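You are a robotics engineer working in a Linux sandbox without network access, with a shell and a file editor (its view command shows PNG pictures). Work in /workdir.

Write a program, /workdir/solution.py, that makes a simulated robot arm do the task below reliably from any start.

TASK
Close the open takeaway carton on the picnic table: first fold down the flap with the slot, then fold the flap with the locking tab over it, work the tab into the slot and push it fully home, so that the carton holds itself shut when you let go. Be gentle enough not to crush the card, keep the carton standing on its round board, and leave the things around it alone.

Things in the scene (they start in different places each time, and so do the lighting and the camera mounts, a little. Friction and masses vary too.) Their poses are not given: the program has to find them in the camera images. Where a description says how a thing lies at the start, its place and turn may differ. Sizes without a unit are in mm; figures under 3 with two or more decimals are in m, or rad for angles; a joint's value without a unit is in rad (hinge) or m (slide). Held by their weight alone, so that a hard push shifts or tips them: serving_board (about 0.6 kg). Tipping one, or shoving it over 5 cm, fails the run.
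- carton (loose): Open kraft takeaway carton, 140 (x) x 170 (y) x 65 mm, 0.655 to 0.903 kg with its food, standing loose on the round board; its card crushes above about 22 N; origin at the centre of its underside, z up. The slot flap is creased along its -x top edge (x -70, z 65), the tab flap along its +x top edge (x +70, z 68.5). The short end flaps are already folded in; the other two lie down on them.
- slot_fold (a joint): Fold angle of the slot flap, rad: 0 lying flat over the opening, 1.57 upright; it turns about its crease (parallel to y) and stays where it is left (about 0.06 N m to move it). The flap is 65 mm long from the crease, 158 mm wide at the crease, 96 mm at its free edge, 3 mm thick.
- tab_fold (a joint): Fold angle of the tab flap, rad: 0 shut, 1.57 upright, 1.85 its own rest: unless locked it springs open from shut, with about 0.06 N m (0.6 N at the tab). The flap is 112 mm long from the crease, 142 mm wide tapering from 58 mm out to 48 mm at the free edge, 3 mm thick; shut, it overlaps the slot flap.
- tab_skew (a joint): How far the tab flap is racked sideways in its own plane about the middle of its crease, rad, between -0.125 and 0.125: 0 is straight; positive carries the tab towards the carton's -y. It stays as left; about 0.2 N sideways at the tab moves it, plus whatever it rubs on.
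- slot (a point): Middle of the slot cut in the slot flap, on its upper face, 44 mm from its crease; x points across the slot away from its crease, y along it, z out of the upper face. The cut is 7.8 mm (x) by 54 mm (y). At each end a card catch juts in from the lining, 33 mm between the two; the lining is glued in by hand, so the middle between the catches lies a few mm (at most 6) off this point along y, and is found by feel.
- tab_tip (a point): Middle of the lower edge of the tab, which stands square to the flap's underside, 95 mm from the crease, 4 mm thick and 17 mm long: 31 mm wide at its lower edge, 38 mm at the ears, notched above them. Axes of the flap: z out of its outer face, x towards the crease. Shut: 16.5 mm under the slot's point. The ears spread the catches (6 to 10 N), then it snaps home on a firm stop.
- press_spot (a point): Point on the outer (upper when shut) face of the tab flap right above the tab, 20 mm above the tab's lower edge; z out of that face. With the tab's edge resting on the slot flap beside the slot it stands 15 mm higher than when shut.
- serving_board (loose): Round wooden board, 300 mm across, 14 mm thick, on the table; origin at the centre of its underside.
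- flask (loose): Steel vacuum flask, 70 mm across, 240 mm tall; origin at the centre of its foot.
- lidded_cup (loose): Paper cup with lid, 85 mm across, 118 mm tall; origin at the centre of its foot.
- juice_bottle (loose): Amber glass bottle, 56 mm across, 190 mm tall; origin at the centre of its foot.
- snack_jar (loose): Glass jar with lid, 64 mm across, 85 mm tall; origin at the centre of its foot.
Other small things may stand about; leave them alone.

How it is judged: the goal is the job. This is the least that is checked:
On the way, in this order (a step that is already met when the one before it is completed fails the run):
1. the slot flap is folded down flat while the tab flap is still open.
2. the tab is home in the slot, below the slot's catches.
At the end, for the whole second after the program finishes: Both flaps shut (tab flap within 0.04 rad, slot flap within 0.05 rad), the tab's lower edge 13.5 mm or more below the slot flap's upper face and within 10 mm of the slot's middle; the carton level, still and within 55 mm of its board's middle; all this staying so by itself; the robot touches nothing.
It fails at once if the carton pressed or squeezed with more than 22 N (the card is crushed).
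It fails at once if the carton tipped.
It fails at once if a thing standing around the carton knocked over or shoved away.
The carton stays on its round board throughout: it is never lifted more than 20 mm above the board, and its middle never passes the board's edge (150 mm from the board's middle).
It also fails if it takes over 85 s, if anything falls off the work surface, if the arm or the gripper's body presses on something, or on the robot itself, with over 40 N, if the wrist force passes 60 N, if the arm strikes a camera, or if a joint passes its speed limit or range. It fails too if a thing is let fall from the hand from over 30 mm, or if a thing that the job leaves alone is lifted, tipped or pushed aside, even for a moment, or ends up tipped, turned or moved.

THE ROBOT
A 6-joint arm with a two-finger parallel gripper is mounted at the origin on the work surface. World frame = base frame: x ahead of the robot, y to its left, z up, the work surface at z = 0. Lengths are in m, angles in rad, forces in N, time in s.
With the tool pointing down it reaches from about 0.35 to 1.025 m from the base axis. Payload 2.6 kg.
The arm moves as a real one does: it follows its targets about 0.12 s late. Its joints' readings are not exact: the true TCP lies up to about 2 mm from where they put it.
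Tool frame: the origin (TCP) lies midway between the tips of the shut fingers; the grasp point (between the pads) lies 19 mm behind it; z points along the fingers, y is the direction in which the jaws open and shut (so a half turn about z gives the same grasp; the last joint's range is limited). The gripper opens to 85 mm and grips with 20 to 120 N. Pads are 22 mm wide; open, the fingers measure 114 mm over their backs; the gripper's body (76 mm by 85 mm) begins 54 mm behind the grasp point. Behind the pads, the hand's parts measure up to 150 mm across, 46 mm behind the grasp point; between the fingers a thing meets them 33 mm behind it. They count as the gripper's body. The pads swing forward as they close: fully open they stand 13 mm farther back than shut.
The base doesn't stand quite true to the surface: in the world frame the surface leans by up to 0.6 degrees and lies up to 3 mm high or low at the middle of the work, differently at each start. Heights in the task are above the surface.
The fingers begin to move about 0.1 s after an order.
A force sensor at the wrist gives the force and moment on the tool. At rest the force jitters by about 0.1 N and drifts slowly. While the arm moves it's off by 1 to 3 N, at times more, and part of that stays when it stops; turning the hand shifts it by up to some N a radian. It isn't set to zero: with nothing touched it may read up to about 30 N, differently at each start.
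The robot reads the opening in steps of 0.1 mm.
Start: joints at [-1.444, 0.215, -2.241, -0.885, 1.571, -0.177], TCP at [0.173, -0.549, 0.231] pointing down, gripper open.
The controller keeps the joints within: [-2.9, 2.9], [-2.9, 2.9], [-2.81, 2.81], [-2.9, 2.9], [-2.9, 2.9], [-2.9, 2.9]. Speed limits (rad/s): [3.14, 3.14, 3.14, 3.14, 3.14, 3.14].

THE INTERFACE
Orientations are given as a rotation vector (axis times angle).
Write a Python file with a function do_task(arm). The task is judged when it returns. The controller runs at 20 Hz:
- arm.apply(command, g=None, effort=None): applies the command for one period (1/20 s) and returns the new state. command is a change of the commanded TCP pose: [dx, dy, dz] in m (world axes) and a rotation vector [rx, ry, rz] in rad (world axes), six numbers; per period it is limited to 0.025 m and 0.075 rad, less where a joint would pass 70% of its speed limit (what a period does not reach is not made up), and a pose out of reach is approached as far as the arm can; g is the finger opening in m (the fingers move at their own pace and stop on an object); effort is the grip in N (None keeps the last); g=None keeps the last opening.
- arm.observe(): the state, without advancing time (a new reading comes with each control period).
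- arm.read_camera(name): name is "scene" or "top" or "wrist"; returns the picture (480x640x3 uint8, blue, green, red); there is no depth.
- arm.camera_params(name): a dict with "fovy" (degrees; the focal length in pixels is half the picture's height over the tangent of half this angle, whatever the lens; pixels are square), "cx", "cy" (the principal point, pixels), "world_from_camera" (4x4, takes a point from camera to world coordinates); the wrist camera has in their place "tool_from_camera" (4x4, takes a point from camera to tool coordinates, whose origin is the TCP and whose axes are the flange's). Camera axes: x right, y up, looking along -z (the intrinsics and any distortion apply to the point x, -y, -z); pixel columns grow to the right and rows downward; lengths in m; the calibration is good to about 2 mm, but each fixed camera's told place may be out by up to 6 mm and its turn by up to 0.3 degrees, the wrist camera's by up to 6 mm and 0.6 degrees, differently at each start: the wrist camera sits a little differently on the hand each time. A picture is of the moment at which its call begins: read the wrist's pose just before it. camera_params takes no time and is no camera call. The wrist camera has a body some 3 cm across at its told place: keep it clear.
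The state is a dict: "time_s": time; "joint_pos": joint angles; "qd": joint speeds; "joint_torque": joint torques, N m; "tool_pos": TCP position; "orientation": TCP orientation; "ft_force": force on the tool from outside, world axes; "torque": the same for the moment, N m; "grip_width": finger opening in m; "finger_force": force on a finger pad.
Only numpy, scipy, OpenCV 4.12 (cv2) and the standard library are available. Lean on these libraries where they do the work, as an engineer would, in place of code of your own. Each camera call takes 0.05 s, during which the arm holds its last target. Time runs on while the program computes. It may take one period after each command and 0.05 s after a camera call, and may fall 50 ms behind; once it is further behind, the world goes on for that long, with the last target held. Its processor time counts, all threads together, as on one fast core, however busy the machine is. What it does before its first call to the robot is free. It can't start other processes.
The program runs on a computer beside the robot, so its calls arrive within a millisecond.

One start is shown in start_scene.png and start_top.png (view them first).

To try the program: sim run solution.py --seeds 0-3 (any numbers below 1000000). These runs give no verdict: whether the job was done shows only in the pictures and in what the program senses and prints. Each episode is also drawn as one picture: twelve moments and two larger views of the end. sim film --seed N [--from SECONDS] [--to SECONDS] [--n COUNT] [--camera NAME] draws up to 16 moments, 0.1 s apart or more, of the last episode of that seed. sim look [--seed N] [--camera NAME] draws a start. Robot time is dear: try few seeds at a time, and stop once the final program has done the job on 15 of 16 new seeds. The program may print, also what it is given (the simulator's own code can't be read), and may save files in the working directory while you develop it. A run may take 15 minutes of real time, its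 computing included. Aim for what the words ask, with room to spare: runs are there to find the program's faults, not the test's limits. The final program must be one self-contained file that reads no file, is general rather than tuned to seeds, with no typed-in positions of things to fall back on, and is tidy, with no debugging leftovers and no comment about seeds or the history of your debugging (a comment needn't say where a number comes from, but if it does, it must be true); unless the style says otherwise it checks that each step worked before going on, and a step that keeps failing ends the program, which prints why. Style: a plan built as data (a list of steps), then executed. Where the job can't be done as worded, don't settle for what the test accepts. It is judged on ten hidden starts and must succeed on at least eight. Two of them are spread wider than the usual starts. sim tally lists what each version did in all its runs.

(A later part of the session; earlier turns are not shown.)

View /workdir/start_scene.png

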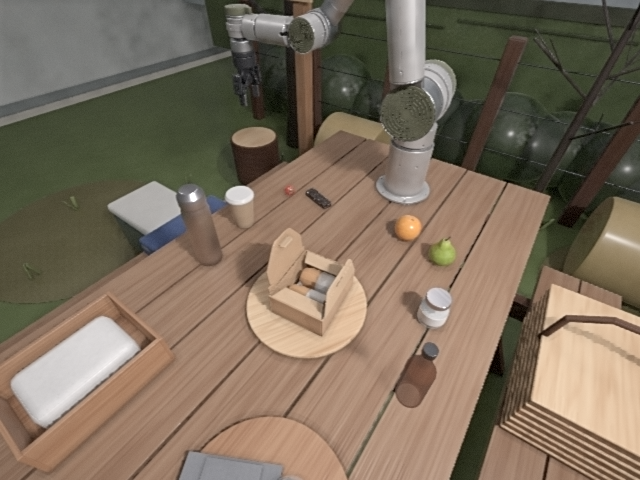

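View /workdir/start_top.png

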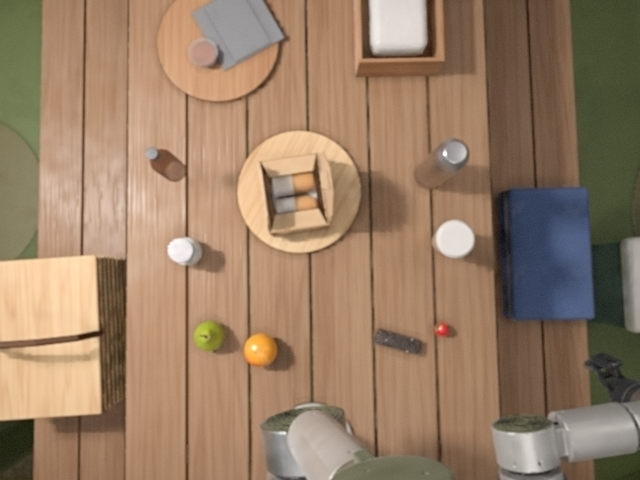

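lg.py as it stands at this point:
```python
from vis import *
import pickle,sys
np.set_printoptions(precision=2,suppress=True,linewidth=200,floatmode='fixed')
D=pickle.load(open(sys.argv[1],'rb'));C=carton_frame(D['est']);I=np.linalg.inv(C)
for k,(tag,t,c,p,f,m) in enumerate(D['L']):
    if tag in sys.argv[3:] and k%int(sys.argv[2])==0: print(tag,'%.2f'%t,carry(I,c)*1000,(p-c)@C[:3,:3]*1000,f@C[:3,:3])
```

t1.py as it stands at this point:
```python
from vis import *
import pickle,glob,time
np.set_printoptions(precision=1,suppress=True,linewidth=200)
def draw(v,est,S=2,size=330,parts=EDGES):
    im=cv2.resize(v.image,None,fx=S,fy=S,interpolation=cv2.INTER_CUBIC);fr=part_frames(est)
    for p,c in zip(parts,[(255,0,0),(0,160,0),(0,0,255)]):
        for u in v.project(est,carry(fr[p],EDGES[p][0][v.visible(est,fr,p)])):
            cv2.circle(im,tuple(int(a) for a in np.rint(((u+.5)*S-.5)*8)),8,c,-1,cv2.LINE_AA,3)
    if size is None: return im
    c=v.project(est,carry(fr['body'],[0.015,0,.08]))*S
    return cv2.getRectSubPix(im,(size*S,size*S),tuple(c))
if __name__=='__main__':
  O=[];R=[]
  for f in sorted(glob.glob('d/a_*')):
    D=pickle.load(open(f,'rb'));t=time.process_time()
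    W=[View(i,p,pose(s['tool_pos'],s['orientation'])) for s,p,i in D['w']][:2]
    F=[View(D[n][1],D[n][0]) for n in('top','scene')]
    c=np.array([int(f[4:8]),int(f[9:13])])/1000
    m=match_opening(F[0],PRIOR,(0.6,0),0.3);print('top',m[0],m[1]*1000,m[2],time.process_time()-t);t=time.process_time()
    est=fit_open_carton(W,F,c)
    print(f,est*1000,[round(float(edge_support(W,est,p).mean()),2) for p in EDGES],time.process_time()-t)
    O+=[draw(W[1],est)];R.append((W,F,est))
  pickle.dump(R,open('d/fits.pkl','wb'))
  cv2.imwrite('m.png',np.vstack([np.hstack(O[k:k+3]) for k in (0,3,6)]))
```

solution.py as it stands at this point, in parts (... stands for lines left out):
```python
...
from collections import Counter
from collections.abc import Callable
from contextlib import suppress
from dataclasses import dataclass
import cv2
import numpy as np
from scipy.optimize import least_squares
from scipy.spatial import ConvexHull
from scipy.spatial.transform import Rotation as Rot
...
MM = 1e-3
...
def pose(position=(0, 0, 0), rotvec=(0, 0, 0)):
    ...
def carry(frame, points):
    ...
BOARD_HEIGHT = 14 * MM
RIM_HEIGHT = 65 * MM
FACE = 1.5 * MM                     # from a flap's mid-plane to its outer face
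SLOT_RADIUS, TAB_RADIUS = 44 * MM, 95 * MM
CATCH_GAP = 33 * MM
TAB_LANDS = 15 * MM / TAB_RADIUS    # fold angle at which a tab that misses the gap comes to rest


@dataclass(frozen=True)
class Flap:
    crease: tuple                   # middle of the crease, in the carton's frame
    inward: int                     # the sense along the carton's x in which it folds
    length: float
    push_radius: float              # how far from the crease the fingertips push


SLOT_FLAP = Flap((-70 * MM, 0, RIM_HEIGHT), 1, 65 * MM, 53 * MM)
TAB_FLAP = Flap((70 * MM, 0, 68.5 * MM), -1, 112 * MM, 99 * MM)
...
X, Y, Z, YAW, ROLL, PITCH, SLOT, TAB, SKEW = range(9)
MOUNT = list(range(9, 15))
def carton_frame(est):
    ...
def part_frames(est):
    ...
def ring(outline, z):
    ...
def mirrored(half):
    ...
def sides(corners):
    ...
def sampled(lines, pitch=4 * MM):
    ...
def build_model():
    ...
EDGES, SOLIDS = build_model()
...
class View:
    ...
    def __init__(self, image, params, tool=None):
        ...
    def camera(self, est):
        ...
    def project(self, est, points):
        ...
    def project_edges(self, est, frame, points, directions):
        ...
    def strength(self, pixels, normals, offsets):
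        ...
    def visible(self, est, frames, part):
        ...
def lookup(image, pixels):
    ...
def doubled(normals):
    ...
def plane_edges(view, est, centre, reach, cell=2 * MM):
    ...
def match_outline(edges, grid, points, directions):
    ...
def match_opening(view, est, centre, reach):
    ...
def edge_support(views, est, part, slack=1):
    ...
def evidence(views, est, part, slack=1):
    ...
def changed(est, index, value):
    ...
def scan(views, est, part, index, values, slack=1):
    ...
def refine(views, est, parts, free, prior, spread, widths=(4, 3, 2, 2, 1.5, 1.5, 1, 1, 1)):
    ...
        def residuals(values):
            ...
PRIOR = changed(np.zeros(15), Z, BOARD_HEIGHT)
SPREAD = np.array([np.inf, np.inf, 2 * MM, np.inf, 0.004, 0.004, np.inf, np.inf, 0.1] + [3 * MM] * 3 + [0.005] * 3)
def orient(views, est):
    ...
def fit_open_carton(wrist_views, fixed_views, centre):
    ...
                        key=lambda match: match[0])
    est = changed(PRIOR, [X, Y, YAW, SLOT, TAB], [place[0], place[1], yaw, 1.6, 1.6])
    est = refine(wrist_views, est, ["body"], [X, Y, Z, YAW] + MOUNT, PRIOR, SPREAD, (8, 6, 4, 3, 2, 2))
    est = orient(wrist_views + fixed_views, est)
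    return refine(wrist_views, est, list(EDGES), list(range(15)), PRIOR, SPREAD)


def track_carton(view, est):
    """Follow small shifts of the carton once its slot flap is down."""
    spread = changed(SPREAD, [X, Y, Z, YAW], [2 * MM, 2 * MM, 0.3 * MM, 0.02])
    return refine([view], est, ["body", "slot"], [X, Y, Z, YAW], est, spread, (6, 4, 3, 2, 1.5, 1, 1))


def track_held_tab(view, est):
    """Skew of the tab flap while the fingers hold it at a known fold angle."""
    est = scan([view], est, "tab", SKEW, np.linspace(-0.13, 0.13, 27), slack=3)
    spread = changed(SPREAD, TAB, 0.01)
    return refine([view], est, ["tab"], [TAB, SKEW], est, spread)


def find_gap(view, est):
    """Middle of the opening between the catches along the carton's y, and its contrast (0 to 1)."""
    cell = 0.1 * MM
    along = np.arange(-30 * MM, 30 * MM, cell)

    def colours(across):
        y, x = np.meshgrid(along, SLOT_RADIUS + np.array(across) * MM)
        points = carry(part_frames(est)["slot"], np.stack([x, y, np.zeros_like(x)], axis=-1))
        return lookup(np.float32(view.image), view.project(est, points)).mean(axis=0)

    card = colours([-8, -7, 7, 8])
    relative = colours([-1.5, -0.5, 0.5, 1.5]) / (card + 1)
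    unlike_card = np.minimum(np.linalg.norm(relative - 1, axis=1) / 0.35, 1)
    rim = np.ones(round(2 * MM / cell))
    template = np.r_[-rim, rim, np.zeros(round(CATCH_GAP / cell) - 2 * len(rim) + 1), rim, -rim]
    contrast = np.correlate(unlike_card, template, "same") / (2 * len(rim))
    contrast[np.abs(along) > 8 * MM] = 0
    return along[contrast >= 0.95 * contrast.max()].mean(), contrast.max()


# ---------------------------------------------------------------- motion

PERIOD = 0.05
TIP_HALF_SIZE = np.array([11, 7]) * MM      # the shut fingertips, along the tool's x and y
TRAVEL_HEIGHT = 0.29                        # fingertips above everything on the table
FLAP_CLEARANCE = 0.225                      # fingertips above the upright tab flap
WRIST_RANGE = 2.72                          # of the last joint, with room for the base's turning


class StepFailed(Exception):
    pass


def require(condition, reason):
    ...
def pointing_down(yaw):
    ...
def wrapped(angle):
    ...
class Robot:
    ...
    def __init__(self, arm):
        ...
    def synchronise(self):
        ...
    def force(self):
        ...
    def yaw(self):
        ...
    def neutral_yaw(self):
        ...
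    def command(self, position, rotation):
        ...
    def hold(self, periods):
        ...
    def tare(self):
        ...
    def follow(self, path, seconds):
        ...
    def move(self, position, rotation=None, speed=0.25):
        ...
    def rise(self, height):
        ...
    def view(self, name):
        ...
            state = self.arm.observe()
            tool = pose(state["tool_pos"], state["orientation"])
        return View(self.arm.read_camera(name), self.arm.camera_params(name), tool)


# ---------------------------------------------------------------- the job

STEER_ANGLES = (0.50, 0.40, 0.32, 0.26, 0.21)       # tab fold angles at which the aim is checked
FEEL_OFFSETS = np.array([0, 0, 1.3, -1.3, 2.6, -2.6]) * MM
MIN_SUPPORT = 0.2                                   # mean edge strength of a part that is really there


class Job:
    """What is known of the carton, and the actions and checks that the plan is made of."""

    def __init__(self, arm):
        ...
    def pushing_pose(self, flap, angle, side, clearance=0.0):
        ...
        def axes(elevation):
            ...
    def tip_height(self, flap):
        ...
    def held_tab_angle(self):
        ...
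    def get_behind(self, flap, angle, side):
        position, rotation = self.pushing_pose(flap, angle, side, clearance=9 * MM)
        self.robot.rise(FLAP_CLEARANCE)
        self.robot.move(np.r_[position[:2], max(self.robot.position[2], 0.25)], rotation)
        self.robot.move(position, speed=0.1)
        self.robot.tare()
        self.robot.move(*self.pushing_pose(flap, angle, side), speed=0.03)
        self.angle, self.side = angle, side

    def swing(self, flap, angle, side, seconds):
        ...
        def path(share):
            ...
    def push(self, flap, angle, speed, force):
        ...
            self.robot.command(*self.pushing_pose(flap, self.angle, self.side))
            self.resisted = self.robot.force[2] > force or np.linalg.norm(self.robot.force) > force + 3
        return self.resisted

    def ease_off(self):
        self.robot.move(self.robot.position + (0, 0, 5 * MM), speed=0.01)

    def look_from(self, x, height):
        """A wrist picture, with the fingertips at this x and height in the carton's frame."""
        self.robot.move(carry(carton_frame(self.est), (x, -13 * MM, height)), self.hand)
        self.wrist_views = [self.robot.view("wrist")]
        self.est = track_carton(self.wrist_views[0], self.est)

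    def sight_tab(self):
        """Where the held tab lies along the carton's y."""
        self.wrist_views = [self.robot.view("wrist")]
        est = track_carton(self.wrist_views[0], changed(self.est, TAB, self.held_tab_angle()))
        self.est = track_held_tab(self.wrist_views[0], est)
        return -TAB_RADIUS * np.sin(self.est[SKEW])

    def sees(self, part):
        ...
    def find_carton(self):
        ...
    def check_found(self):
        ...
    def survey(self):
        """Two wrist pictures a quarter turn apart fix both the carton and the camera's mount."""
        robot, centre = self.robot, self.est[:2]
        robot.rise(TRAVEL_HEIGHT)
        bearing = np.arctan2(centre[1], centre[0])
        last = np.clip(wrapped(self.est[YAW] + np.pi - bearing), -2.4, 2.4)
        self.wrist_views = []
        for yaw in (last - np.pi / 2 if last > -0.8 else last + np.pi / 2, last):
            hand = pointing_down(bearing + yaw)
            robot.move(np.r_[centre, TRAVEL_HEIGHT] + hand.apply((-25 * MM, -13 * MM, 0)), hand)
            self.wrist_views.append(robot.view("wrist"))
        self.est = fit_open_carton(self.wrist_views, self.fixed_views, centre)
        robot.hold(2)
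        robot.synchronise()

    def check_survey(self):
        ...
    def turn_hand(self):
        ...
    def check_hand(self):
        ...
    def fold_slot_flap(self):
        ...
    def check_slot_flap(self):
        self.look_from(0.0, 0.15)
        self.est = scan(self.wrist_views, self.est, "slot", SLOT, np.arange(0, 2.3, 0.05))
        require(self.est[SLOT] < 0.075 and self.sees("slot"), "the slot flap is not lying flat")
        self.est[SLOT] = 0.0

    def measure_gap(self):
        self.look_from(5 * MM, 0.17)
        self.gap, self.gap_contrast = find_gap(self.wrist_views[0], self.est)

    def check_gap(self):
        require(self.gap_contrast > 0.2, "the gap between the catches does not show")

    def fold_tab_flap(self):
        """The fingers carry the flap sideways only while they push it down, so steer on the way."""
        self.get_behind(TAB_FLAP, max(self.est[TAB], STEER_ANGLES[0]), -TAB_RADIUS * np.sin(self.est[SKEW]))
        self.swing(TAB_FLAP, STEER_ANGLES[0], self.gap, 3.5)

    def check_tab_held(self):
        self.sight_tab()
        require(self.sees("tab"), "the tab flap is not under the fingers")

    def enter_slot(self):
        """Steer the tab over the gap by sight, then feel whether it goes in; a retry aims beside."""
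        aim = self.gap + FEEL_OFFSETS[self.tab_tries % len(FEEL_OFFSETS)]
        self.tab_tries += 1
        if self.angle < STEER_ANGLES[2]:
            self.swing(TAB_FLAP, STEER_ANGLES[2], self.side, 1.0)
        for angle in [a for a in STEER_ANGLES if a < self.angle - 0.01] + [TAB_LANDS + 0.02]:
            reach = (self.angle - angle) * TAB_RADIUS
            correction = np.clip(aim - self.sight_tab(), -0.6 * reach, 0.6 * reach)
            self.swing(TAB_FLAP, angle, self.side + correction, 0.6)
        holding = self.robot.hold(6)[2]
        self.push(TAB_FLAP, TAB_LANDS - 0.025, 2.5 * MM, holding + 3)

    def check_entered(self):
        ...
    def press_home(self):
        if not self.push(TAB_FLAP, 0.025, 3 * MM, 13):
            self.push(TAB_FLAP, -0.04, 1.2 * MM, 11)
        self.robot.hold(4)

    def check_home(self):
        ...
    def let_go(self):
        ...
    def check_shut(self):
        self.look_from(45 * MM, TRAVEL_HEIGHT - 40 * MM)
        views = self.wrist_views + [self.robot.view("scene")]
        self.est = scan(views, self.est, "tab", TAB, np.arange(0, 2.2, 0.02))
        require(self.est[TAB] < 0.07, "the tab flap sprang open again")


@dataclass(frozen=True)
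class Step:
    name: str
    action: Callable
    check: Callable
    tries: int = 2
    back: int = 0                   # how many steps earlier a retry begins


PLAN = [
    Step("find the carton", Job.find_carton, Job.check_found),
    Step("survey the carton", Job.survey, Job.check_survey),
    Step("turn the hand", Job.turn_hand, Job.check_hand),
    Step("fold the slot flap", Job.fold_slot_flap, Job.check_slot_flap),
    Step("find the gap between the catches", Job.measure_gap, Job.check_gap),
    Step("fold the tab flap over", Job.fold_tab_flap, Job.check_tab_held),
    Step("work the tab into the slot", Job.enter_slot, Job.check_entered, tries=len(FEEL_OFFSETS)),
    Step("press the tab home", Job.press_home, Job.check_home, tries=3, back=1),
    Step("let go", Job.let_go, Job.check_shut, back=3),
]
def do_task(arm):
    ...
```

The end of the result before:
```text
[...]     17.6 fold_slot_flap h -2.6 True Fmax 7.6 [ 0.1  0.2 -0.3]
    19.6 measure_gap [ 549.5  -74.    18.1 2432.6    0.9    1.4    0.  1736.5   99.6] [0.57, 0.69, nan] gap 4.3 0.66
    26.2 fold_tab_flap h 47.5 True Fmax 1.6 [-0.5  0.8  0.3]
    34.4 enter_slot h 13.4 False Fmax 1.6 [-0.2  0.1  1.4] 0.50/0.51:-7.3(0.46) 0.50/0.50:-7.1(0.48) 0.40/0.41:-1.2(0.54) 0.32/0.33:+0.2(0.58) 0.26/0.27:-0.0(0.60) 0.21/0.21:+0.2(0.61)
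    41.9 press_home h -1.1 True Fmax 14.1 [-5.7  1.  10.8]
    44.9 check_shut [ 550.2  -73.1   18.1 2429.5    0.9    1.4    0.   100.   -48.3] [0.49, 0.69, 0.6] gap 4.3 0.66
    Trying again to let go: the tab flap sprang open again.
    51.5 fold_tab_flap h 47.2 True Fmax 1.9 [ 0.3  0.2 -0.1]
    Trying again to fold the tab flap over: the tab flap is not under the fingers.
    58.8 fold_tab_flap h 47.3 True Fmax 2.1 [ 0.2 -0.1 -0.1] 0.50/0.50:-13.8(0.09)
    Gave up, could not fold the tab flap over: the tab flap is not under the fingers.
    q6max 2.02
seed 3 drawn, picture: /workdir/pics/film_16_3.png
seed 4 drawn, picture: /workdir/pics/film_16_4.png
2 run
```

```bash
cd /workdir; python3 lg.py d/r_0619_0001.pkl 3 press_home;python3 lg.py d/r_0550_-074.pkl 3 press_home; cat > t3.py <<'E'
from t1 import *
import sys
O=[]
for f in sys.argv[1:]:
    D=pickle.load(open(f,'rb'));V=D['V'];n=[v[0] for v in V];k=n.index('let_go')
    O.append(np.hstack([draw(View(*V[i][2]),V[i][1] if i<k else changed(V[i][1],TAB,0),2,None)[60:800,320:960] for i in (k-1,k,k+1)]))
    v=View(*V[k+1][2]);print([round(evidence([v],changed(V[k+1][1],TAB,a),'tab')) for a in np.arange(-.04,.2,.02)])
cv2.imwrite('m.png',np.vstack(O))
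E
python3 t3.py d/r_*
```

View /workdir/m.png

View /workdir/pics/film_16_4.png

```text
press_home 37.18 [-17.96  10.01  83.11] [ 0.20 -0.01  0.85] [-1.24 -0.52  2.56]
press_home 37.33 [-18.02  10.01  82.66] [ 0.13 -0.01  0.81] [-1.35 -0.64  2.78]
press_home 37.48 [-18.08  10.01  82.22] [ 0.10 -0.00  0.74] [-1.48 -0.85  3.06]
press_home 37.63 [-18.14  10.01  81.77] [ 0.12 -0.05  0.79] [-1.76 -1.00  3.22]
press_home 37.78 [-18.20  10.01  81.32] [ 0.11 -0.06  0.79] [-1.96 -1.09  3.52]
press_home 37.93 [-18.25  10.01  80.88] [ 0.07 -0.06  0.77] [-2.15 -0.98  3.32]
press_home 38.08 [-18.30  10.01  80.43] [ 0.08 -0.07  0.77] [-2.42 -1.28  3.53]
press_home 38.23 [-18.35  10.01  79.98] [ 0.08 -0.11  0.76] [-2.56 -1.46  3.67]
press_home 38.38 [-18.40  10.01  79.54] [ 0.13 -0.12  0.81] [-2.63 -1.38  3.80]
press_home 38.53 [-18.45  10.01  79.09] [ 0.16 -0.10  0.83] [-3.37 -1.56  4.72]
press_home 38.68 [-18.50  10.01  78.64] [ 0.26 -0.11  0.90] [-3.23 -1.31  4.79]
press_home 38.83 [-18.54  10.01  78.19] [ 0.21 -0.14  0.97] [-2.99 -0.94  5.28]
press_home 38.98 [-18.58  10.01  77.74] [ 0.20 -0.22  0.98] [-3.38 -0.72  5.99]
press_home 39.13 [-18.62  10.01  77.30] [ 0.17 -0.23  0.99] [-3.46 -0.66  6.46]
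press_home 39.28 [-18.65  10.01  76.85] [ 0.17 -0.28  1.00] [-3.82 -0.57  6.65]
press_home 39.43 [-18.69  10.01  76.40] [ 0.17 -0.22  1.04] [-4.19 -0.79  7.36]
press_home 39.58 [-18.72  10.01  75.95] [ 0.15 -0.25  1.06] [-4.73 -0.48  7.82]
press_home 39.73 [-18.75  10.01  75.50] [-0.02 -0.05  0.46] [ 0.37 -0.43  1.06]
press_home 39.88 [-18.78  10.01  75.05] [ 0.12 -0.04  0.71] [-1.07 -0.38  2.34]
press_home 40.03 [-18.81  10.01  74.60] [ 0.19 -0.03  0.88] [-2.16 -0.37  3.73]
press_home 40.18 [-18.83  10.01  74.15] [ 0.18 -0.05  0.86] [-2.63 -0.28  3.90]
press_home 40.33 [-18.85  10.01  73.70] [ 0.14 -0.08  0.90] [-2.08 -0.24  4.44]
press_home 40.48 [-18.87  10.01  73.25] [ 0.15 -0.03  0.87] [-1.71 -0.39  3.59]
press_home 40.63 [-18.89  10.01  72.89] [ 0.09 -0.06  0.66] [-1.99 -0.31  4.05]
press_home 40.78 [-18.90  10.01  72.71] [ 0.07 -0.03  0.53] [-2.11 -0.18  3.94]
press_home 40.93 [-18.90  10.01  72.53] [ 0.07 -0.06  0.58] [-2.56 -0.13  4.39]
press_home 41.08 [-18.91  10.01  72.35] [ 0.05 -0.05  0.52] [-2.44 -0.20  4.10]
press_home 41.23 [-18.92  10.01  72.17] [ 0.05 -0.02  0.52] [-2.60 -0.24  4.25]
press_home 41.38 [-18.92  10.01  71.99] [ 0.02 -0.08  0.47] [-2.02 -0.24  3.32]
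press_home 41.53 [-18.93  10.01  71.81] [ 0.05 -0.03  0.54] [-2.80 -0.04  3.93]
press_home 41.68 [-18.93  10.01  71.63] [ 0.07 -0.03  0.55] [-2.55 -0.25  3.03]
press_home 41.83 [-18.94  10.01  71.45] [ 0.04 -0.02  0.51] [-2.71 -0.31  3.45]
press_home 41.98 [-18.94  10.01  71.27] [ 0.01 -0.04  0.49] [-2.56 -0.25  3.28]
press_home 42.13 [-18.94  10.01  71.09] [ 0.02 -0.04  0.52] [-2.94 -0.12  3.73]
press_home 42.28 [-18.95  10.01  70.91] [-0.04  0.24  0.25] [-0.00 -0.04 -0.02]
press_home 42.43 [-18.95  10.01  70.73] [-0.06  0.24  0.34] [-0.02 -0.00 -0.02]
press_home 42.58 [-18.95  10.01  70.55] [0.02 0.26 0.48] [0.03 0.04 0.04]
press_home 42.73 [-18.96  10.01  70.37] [0.01 0.26 0.48] [-0.00 -0.00 -0.02]
press_home 42.88 [-18.96  10.01  70.19] [0.02 0.25 0.50] [-0.05  0.15  0.16]
press_home 43.03 [-18.96  10.01  70.01] [0.05 0.27 0.56] [-0.78  0.25  0.89]
press_home 43.18 [-18.96  10.01  69.83] [0.05 0.31 0.55] [-0.59  0.38  1.21]
press_home 43.33 [-18.96  10.01  69.65] [0.02 0.28 0.51] [-0.77  0.24  1.13]
press_home 43.48 [-18.97  10.01  69.47] [0.04 0.26 0.51] [-0.73  0.25  1.19]
press_home 43.63 [-18.97  10.01  69.29] [0.04 0.28 0.54] [-0.67  0.14  1.18]
press_home 43.78 [-18.97  10.01  69.11] [0.03 0.28 0.50] [-0.74  0.16  1.08]
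press_home 43.93 [-18.97  10.01  68.93] [0.03 0.26 0.52] [-0.84  0.36  1.20]
press_home 44.08 [-18.97  10.01  68.75] [0.06 0.17 0.59] [-1.08  0.68  1.78]
press_home 44.23 [-18.97  10.01  68.57] [-0.00  0.24  0.61] [-1.97  1.02  3.01]
press_home 44.38 [-18.96  10.01  68.39] [0.07 0.20 0.75] [-3.47  1.45  5.35]
press_home 44.53 [-18.96  10.01  68.21] [0.09 0.21 0.89] [-5.19  1.72  7.48]
press_home 44.68 [-18.96  10.01  68.03] [0.15 0.18 1.03] [-5.44  1.58  8.07]
press_home 44.83 [-18.96  10.01  67.85] [0.25 0.11 1.17] [-6.27  1.84  9.67]
press_home 44.98 [-18.96  10.01  67.67] [0.39 0.09 1.32] [-5.72  1.83  9.99]
press_home 45.13 [-18.96  10.01  67.55] [0.45 0.07 1.43] [-7.34  1.91 11.73]
press_home 45.28 [-18.96  10.01  67.55] [0.61 0.05 1.45] [-5.73  1.58 10.78]
press_home 34.54 [-17.93  11.40  82.86] [-0.07 -0.10  0.42] [ 0.08 -0.13  1.63]
press_home 34.69 [-17.99  11.40  82.41] [-0.05 -0.15  0.49] [-0.08 -0.48  2.03]
press_home 34.84 [-18.06  11.40  81.97] [-0.01 -0.22  0.50] [-0.09 -0.49  2.14]
press_home 34.99 [-18.12  11.40  81.52] [-0.03 -0.15  0.52] [-0.46 -0.86  2.68]
press_home 35.14 [-18.17  11.40  81.07] [-0.13 -0.19  0.47] [ 0.41 -0.70  2.89]
press_home 35.29 [-18.23  11.40  80.63] [-0.12 -0.19  0.53] [ 0.39 -0.60  3.59]
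press_home 35.44 [-18.28  11.40  80.18] [-0.13 -0.12  0.51] [ 0.68 -0.78  3.95]
press_home 35.59 [-18.33  11.40  79.73] [-0.14  0.01  0.47] [ 0.99 -1.03  4.41]
press_home 35.74 [-18.38  11.40  79.29] [-0.16  0.03  0.50] [ 0.82 -1.05  4.64]
press_home 35.89 [-18.43  11.40  78.84] [-0.21 -0.01  0.56] [ 0.65 -1.01  5.28]
press_home 36.04 [-18.47  11.40  78.39] [-0.17  0.03  0.51] [ 0.47 -0.99  5.72]
press_home 36.19 [-18.51  11.40  77.94] [-0.12  0.02  0.50] [ 0.44 -1.10  5.91]
press_home 36.34 [-18.56  11.40  77.49] [-0.20 -0.00  0.59] [ 0.49 -1.00  5.95]
press_home 36.49 [-18.59  11.40  77.05] [-0.19 -0.00  0.60] [ 0.43 -0.83  6.68]
press_home 36.64 [-18.63  11.40  76.60] [-0.26 -0.00  0.67] [ 0.50 -0.78  6.87]
press_home 36.79 [-18.67  11.40  76.15] [ 0.32  0.55 -0.37] [-0.23 -0.75  0.84]
press_home 36.94 [-18.70  11.40  75.70] [ 0.34  0.57 -0.24] [ 0.51 -0.45  1.49]
press_home 37.09 [-18.73  11.40  75.25] [ 0.30  0.47 -0.01] [ 1.09 -0.46  2.01]
press_home 37.24 [-18.76  11.40  74.80] [0.30 0.36 0.10] [ 2.17 -0.31  2.89]
press_home 37.39 [-18.78  11.40  74.35] [0.16 0.22 0.22] [ 3.54 -0.47  3.51]
press_home 37.54 [-18.81  11.40  73.90] [0.12 0.16 0.22] [ 3.67 -0.44  3.36]
press_home 37.69 [-18.83  11.40  73.45] [0.08 0.13 0.25] [ 4.19 -0.35  3.85]
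press_home 37.84 [-18.85  11.40  73.00] [0.03 0.08 0.30] [ 4.36 -0.14  4.19]
press_home 37.99 [-18.87  11.40  72.64] [-0.02  0.10  0.26] [3.20 0.02 2.80]
press_home 38.14 [-18.87  11.40  72.46] [-0.06  0.09  0.18] [ 3.81 -0.13  3.88]
press_home 38.29 [-18.88  11.40  72.29] [-0.05  0.12  0.10] [ 2.92 -0.38  2.73]
press_home 38.44 [-18.89  11.40  72.11] [-0.08  0.14  0.13] [ 2.94 -0.31  3.07]
press_home 38.59 [-18.89  11.40  71.93] [-0.07  0.08  0.17] [ 3.09 -0.18  3.57]
press_home 38.74 [-18.90  11.40  71.75] [-0.10  0.07  0.20] [ 3.52 -0.16  3.86]
press_home 38.89 [-18.90  11.40  71.57] [-0.30  0.60 -0.07] [ 0.16  0.56 -0.43]
press_home 39.04 [-18.91  11.40  71.39] [-0.36  0.58  0.07] [ 0.11  0.22 -0.07]
press_home 39.19 [-18.91  11.40  71.21] [-0.39  0.55  0.13] [ 0.04  0.13 -0.01]
press_home 39.34 [-18.92  11.40  71.03] [-0.40  0.54  0.15] [ 0.08  0.07 -0.12]
press_home 39.49 [-18.92  11.40  70.85] [-0.28  0.38  0.15] [ 0.12  0.08 -0.02]
press_home 39.64 [-18.92  11.40  70.67] [-0.34  0.37  0.22] [0.22 0.08 0.26]
press_home 39.79 [-18.93  11.40  70.49] [-0.31  0.37  0.22] [0.72 0.36 0.80]
press_home 39.94 [-18.93  11.40  70.31] [-0.32  0.30  0.21] [0.54 0.63 1.03]
press_home 40.09 [-18.93  11.40  70.13] [-0.37  0.33  0.24] [0.49 0.64 1.15]
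press_home 40.24 [-18.94  11.40  69.95] [-0.35  0.35  0.20] [0.30 0.66 1.03]
press_home 40.39 [-18.94  11.40  69.77] [-0.38  0.33  0.22] [0.29 0.62 1.16]
press_home 40.54 [-18.94  11.40  69.59] [-0.39  0.35  0.22] [0.21 0.75 1.13]
press_home 40.69 [-18.94  11.40  69.41] [-0.34  0.31  0.21] [0.20 0.61 1.21]
press_home 40.84 [-18.94  11.40  69.23] [-0.38  0.32  0.25] [0.36 0.88 1.68]
press_home 40.99 [-18.94  11.40  69.05] [-0.40  0.23  0.31] [0.69 1.19 2.60]
press_home 41.14 [-18.94  11.40  68.87] [-0.42  0.23  0.42] [2.37 1.84 4.96]
press_home 41.29 [-18.94  11.40  68.69] [-0.46  0.20  0.55] [3.87 2.67 7.69]
press_home 41.44 [-18.94  11.40  68.51] [-0.46  0.21  0.68] [5.39 3.32 9.54]
press_home 41.59 [-18.94  11.40  68.33] [-0.69  0.10  0.89] [ 5.06  2.99 10.07]
press_home 41.74 [-18.94  11.40  68.21] [-0.66  0.12  0.91] [ 6.50  3.56 11.95]
press_home 41.89 [-18.94  11.40  68.21] [-0.82  0.04  0.97] [ 4.98  2.95 10.78]
[15, 27, 34, 37, 39, 43, 42, 51, 49, 47, 43, 39]
[16, 23, 34, 37, 39, 40, 40, 40, 39, 37, 35, 31]
```

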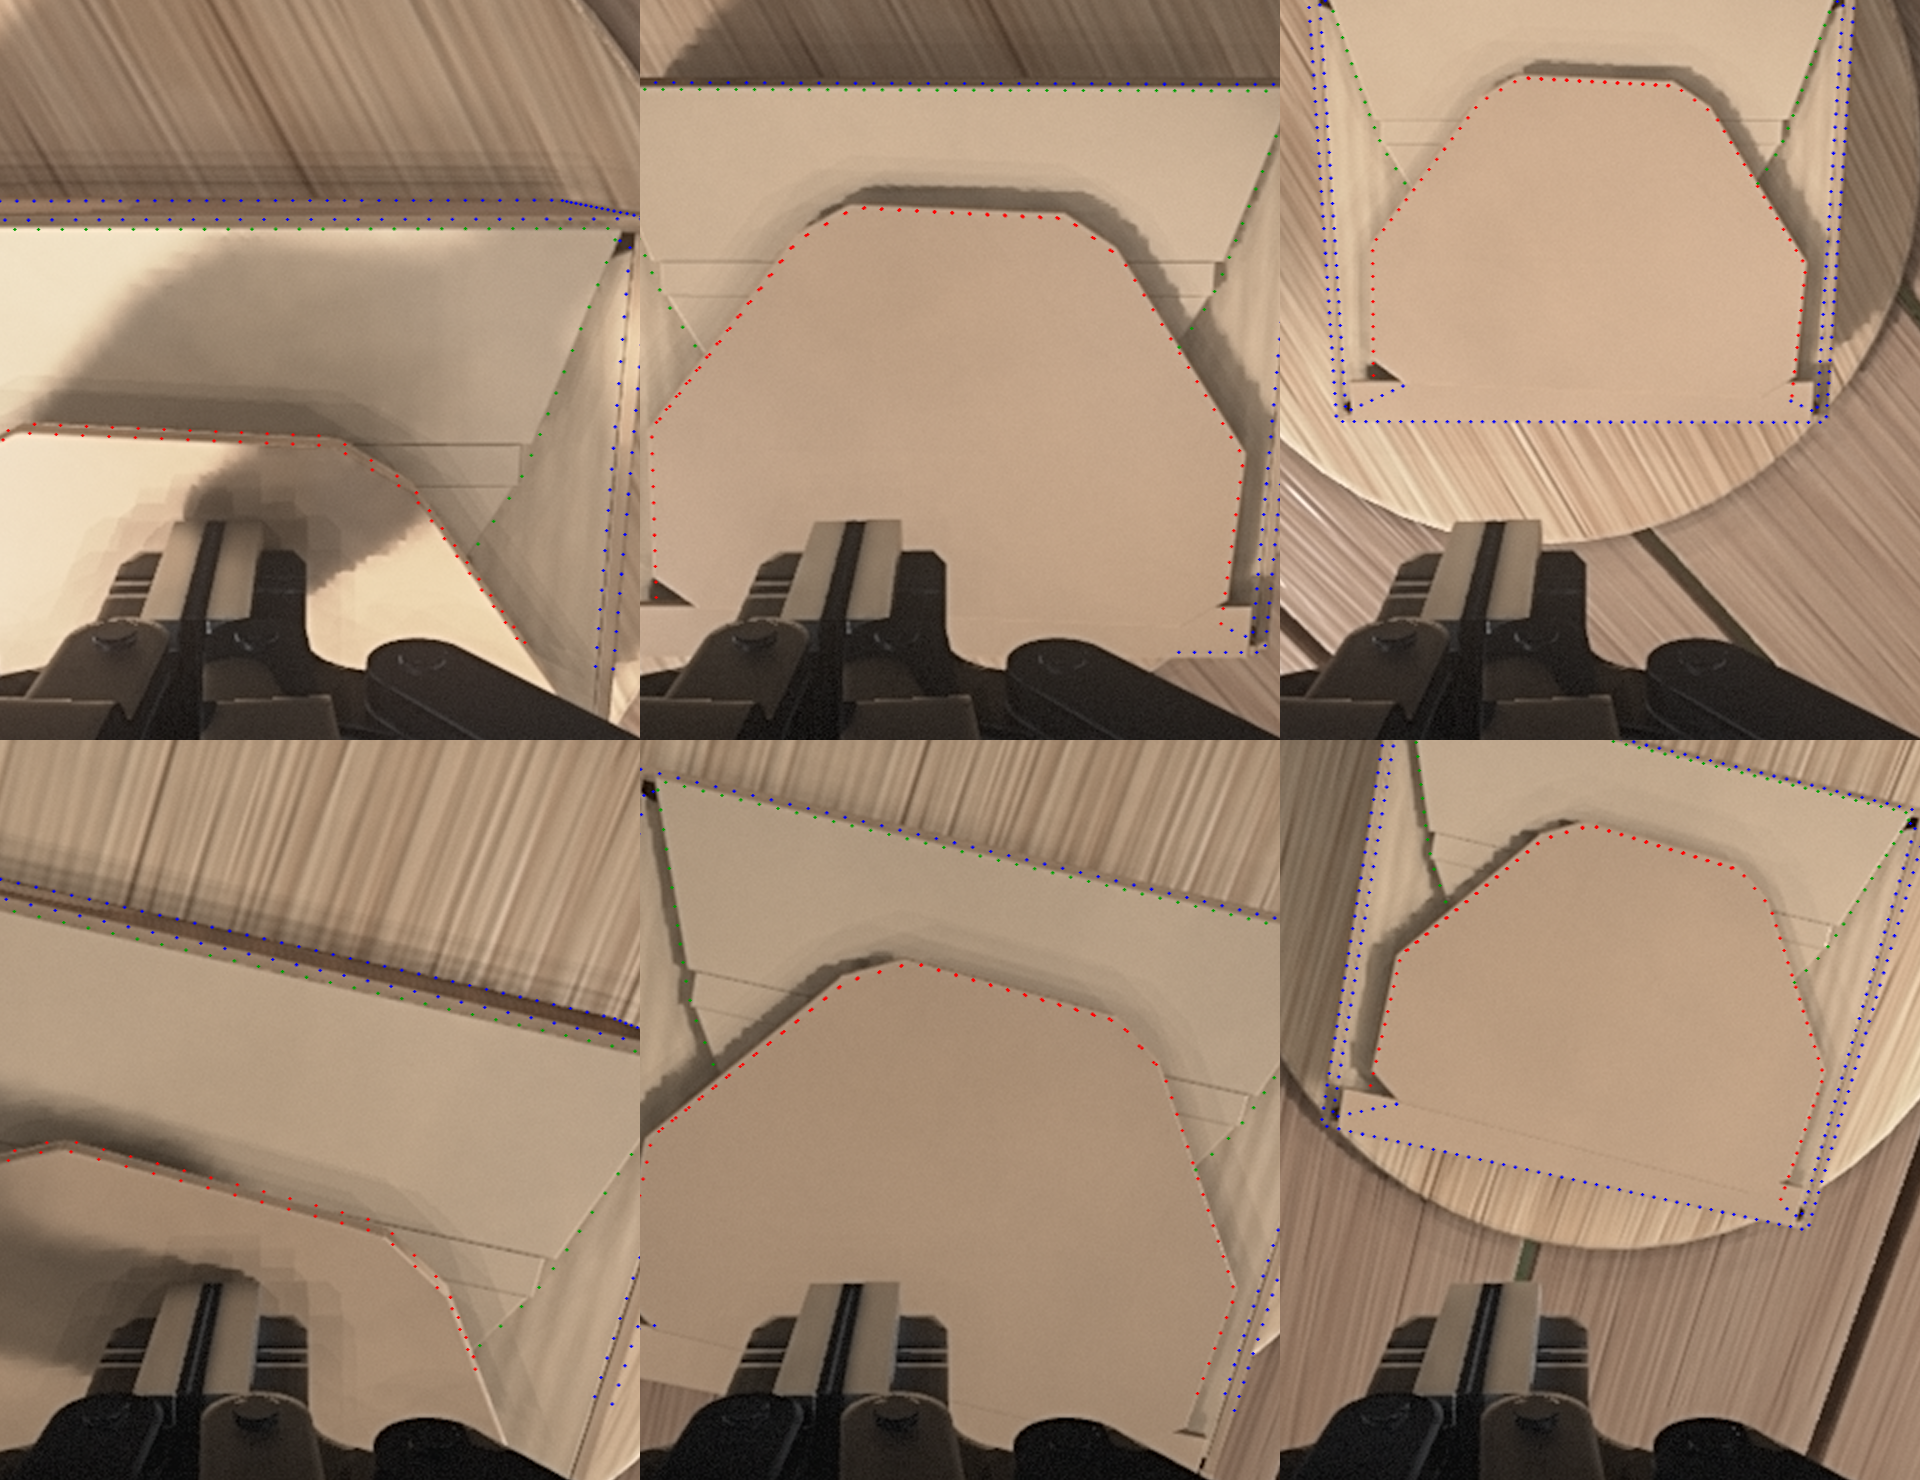

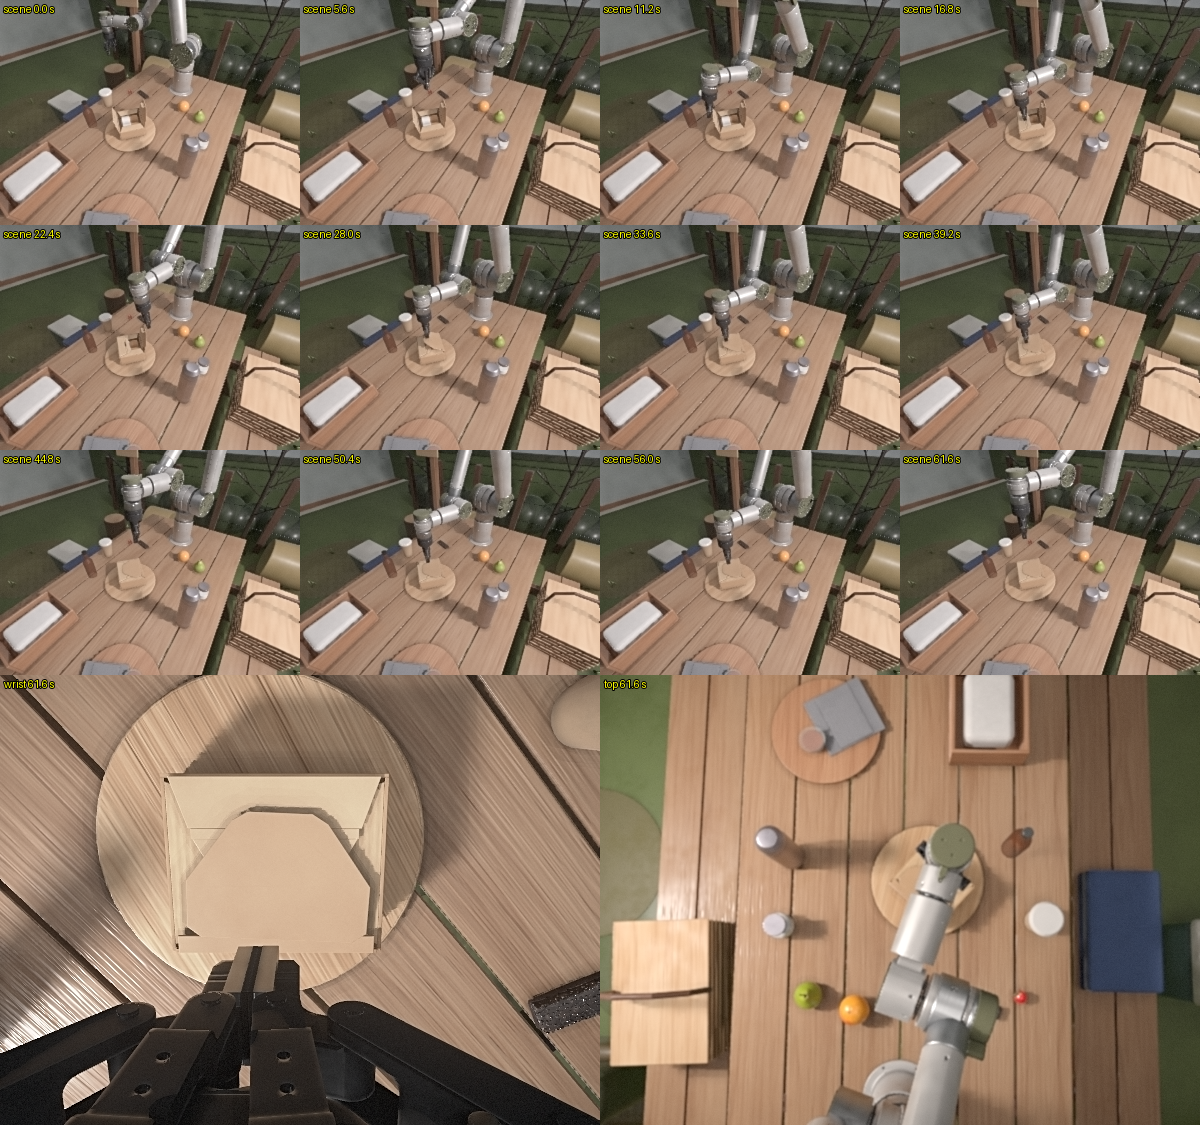

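```bash
cd /workdir; python3 - <<'E'
s=open('solution.py').read()
def rep(a,b):
    global s
    assert s.count(a)==1,a
    s=s.replace(a,b)
def span(a,b,new):
    global s
    i=s.index(a);j=s.index(b,i);s=s[:i]+new+s[j:]
span("    def look_from","    def sight_tab",'''    def look_at_lid(self, camera_ys):
        """Wrist pictures of the lid, with the camera at each of these y in the carton's frame."""
        self.wrist_views = []
        for y in camera_ys:
            above = carry(carton_frame(self.est), (10 * MM, y, 0.18))
            self.robot.move(above + self.hand.apply((0, -CAMERA_ASIDE, 0)), self.hand)
            self.wrist_views.append(self.robot.view("wrist"))
        self.est = track_carton(self.wrist_views, self.est)

''')
rep("est = track_carton(self.wrist_views[0], changed","est = track_carton(self.wrist_views, changed")
rep("track_held_tab(self.wrist_views[0], est)","track_held_tab(self.wrist_views, est)")
span("def track_carton","def find_gap",'''def track_carton(views, est, height_spread=0.3 * MM):
    """Follow small shifts of the carton once its slot flap is down."""
    spread = changed(SPREAD, [X, Y, Z, YAW], [2 * MM, 2 * MM, height_spread, 0.02])
    return refine(views, est, ["body", "slot"], [X, Y, Z, YAW], est, spread, (6, 4, 3, 2, 1.5, 1, 1))


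def track_held_tab(views, est):
    """Skew of the tab flap while the fingers hold it at a known fold angle."""
    est = scan(views, est, "tab", SKEW, np.linspace(-0.13, 0.13, 27), slack=3)
    return refine(views, est, ["tab"], [TAB, SKEW], est, changed(SPREAD, TAB, 0.01))


def measure_fold(views, est, part, joints):
    """A flap's fold angle (the first of its joints) from a stereo pair."""
    est = scan(views, est, part, joints[0], np.arange(0, 2.3, 0.04), slack=2)
    return refine(views, est, [part], joints, est, SPREAD)


''')
rep(", height_spread=0.3 * MM","");rep("height_spread","0.3 * MM")
rep("WRIST_RANGE = 2.72","CAMERA_ASIDE = 13 * MM                      # the wrist camera's place along the tool's y\nWRIST_RANGE = 2.72")
rep("(-25 * MM, -13 * MM, 0)","(-25 * MM, -CAMERA_ASIDE, 0)")
rep("MIN_SUPPORT = ","STEREO = (-45 * MM, 45 * MM)\nMIN_SUPPORT = ")
span("        self.look_from(0.0, 0.15)","        self.gap, self.gap_c",'''        self.look_at_lid(STEREO)
        self.est = measure_fold(self.wrist_views, self.est, "slot", [SLOT])
        require(self.est[SLOT] < 0.07 and self.sees("slot"), "the slot flap is not lying flat")
        self.est[SLOT] = 0.0

    def measure_gap(self):
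        self.look_at_lid([0.0])
''')
span("        self.get_behind(TAB_FLAP","    def check_tab_held",'''        self.get_behind(TAB_FLAP, self.est[TAB], -TAB_RADIUS * np.sin(self.est[SKEW]))
        self.swing(TAB_FLAP, min(self.angle, STEER_ANGLES[0]), self.gap, 3.5)

''')
rep("        self.angle, self.side = angle, side\n","        self.angle, self.side, self.resisted = angle, side, False\n")
rep("if self.angle < STEER_ANGLES[2]:","if self.resisted:")
rep(" + [TAB_LANDS + 0.02]:",":")
rep("0.26, 0.21)       # tab fold angles at which the aim is checked","0.26, 0.21, 0.18)     # tab fold angles between which the aim is corrected")
span("        if not self.push(TAB_FLAP, 0.025","\n\n@dataclass(frozen=True)\nclass Step",'''        """Firmly past the catches, then slowly and lightly onto the stop."""
        if not self.push(TAB_FLAP, 0.007, 3 * MM, 14):
            self.push(TAB_FLAP, -0.05, 1.2 * MM, 7.5)
        self.robot.hold(4)

    def check_home(self):
        require(self.resisted and self.tip_height(TAB_FLAP) < 1 * MM, "the tab did not reach its stop")

    def let_go(self):
        self.ease_off()
        self.est[TAB] = 0.0

    def check_shut(self):
        self.look_at_lid(STEREO)
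        self.est = measure_fold(self.wrist_views, self.est, "tab", [TAB, SKEW])
        require(self.est[TAB] < 0.05 and self.sees("tab"), "the tab flap sprang open again")
''')
open('solution.py','w').write(s)
d=open('dbg.py').read()
d=d.replace("    L=[];V=[]","    import warnings;warnings.simplefilter('ignore')\n    om=measure_fold\n    def mf(*a):\n        e=om(*a);print('  fold',a[2],'%.3f'%e[a[3][0]]);return e\n    globals()['measure_fold']=mf\n    L=[];V=[]").replace(",'let_go'","")
open('dbg.py','w').write(d)
E
rm d/r_*; cat solution.py dbg.py > x.py; sim run x.py --seeds 8-11
```

```text
seed 8: ran (38.07 s, 2.27 s of it while the program computed)
  peaks (forces smoothed over 0.04 s; joint_speed as a share of its limit): {'wrist_N': 9.09, 'joint_speed': 0.46}
  printed:
    0.0 find_carton 0.28 [ 540.5  176.    14.  2138. ]
    8.7 survey 0539_0181 [ 539.1  180.7   14.3 2140.2    0.6    3.4 1351.6 1702.9    7. ] [0.58, 0.53, 0.63]
    19.6 fold_slot_flap h -2.8 True Fmax 9.6 [-0.   0.  -0.7]
      fold slot 0.398
    Trying again to fold the slot flap: the slot flap is not lying flat.
    33.2 fold_slot_flap h -2.5 True Fmax 8.9 [ 0.  -0.  -0.1]
      fold slot 0.398
    Gave up, could not fold the slot flap: the slot flap is not lying flat.
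    q6max 1.20
seed 9: ran (37.9 s, 2.25 s of it while the program computed)
  peaks (forces smoothed over 0.04 s; joint_speed as a share of its limit): {'wrist_N': 8.98, 'joint_speed': 0.44}
  printed:
    0.0 find_carton 0.29 [493.8  88.3  14.  829. ]
    8.4 survey 0486_0086 [ 486.4   86.2   14.6  849.7    1.8    2.7 1279.  1693.3   43.7] [0.55, 0.57, 0.62]
    19.5 fold_slot_flap h -1.0 True Fmax 8.1 [ 0.2 -0.3 -0.1]
      fold slot 0.400
    Trying again to fold the slot flap: the slot flap is not lying flat.
    33.0 fold_slot_flap h -1.1 True Fmax 8.9 [ 0.2 -0.1  0.3]
      fold slot 0.398
    Gave up, could not fold the slot flap: the slot flap is not lying flat.
    q6max 2.32
seed 10: ran (35.92 s, 2.27 s of it while the program computed)
  peaks (forces smoothed over 0.04 s; joint_speed as a share of its limit): {'wrist_N': 9.12, 'joint_speed': 0.46}
  printed:
    0.0 find_carton 0.4 [ 549.4 -160.4   14.  4407. ]
    7.6 survey 0549_-158 [ 549.3 -158.4   13.4 4414.3   -0.4    3.  1543.3 1956.7   84.8] [0.61, 0.52, 0.63]
    17.8 fold_slot_flap h -2.8 True Fmax 9.1 [ 0.3  0.2 -0.5]
      fold slot 0.398
    Trying again to fold the slot flap: the slot flap is not lying flat.
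    31.1 fold_slot_flap h -2.6 True Fmax 9.7 [ 0.2  0.3 -0.5]
      fold slot 0.384
    Gave up, could not fold the slot flap: the slot flap is not lying flat.
    q6max 1.79
seed 11: ran (37.72 s, 2.32 s of it while the program computed)
  peaks (forces smoothed over 0.04 s; joint_speed as a share of its limit): {'wrist_N': 9.4, 'joint_speed': 0.45}
  printed:
    0.0 find_carton 0.41 [ 517.9  -59.6   14.  1221.7]
    8.0 survey 0524_-058 [ 524.3  -57.8   12.5 1238.6   -2.5   -0.7 1913.6 1775.3   20.4] [0.57, 0.59, 0.67]
    19.0 fold_slot_flap h -1.7 True Fmax 8.8 [-0.3  0.1 -0. ]
      fold slot 0.414
    Trying again to fold the slot flap: the slot flap is not lying flat.
    32.8 fold_slot_flap h -1.8 True Fmax 9.3 [ 0.3  0.1 -0.2]
      fold slot 0.416
    Gave up, could not fold the slot flap: the slot flap is not lying flat.
    q6max 1.65
seed 8 drawn, picture: /workdir/pics/film_20_8.png
seed 9 drawn, picture: /workdir/pics/film_20_9.png
seed 10 drawn, picture: /workdir/pics/film_20_10.png
seed 11 drawn, picture: /workdir/pics/film_20_11.png
4 run
```

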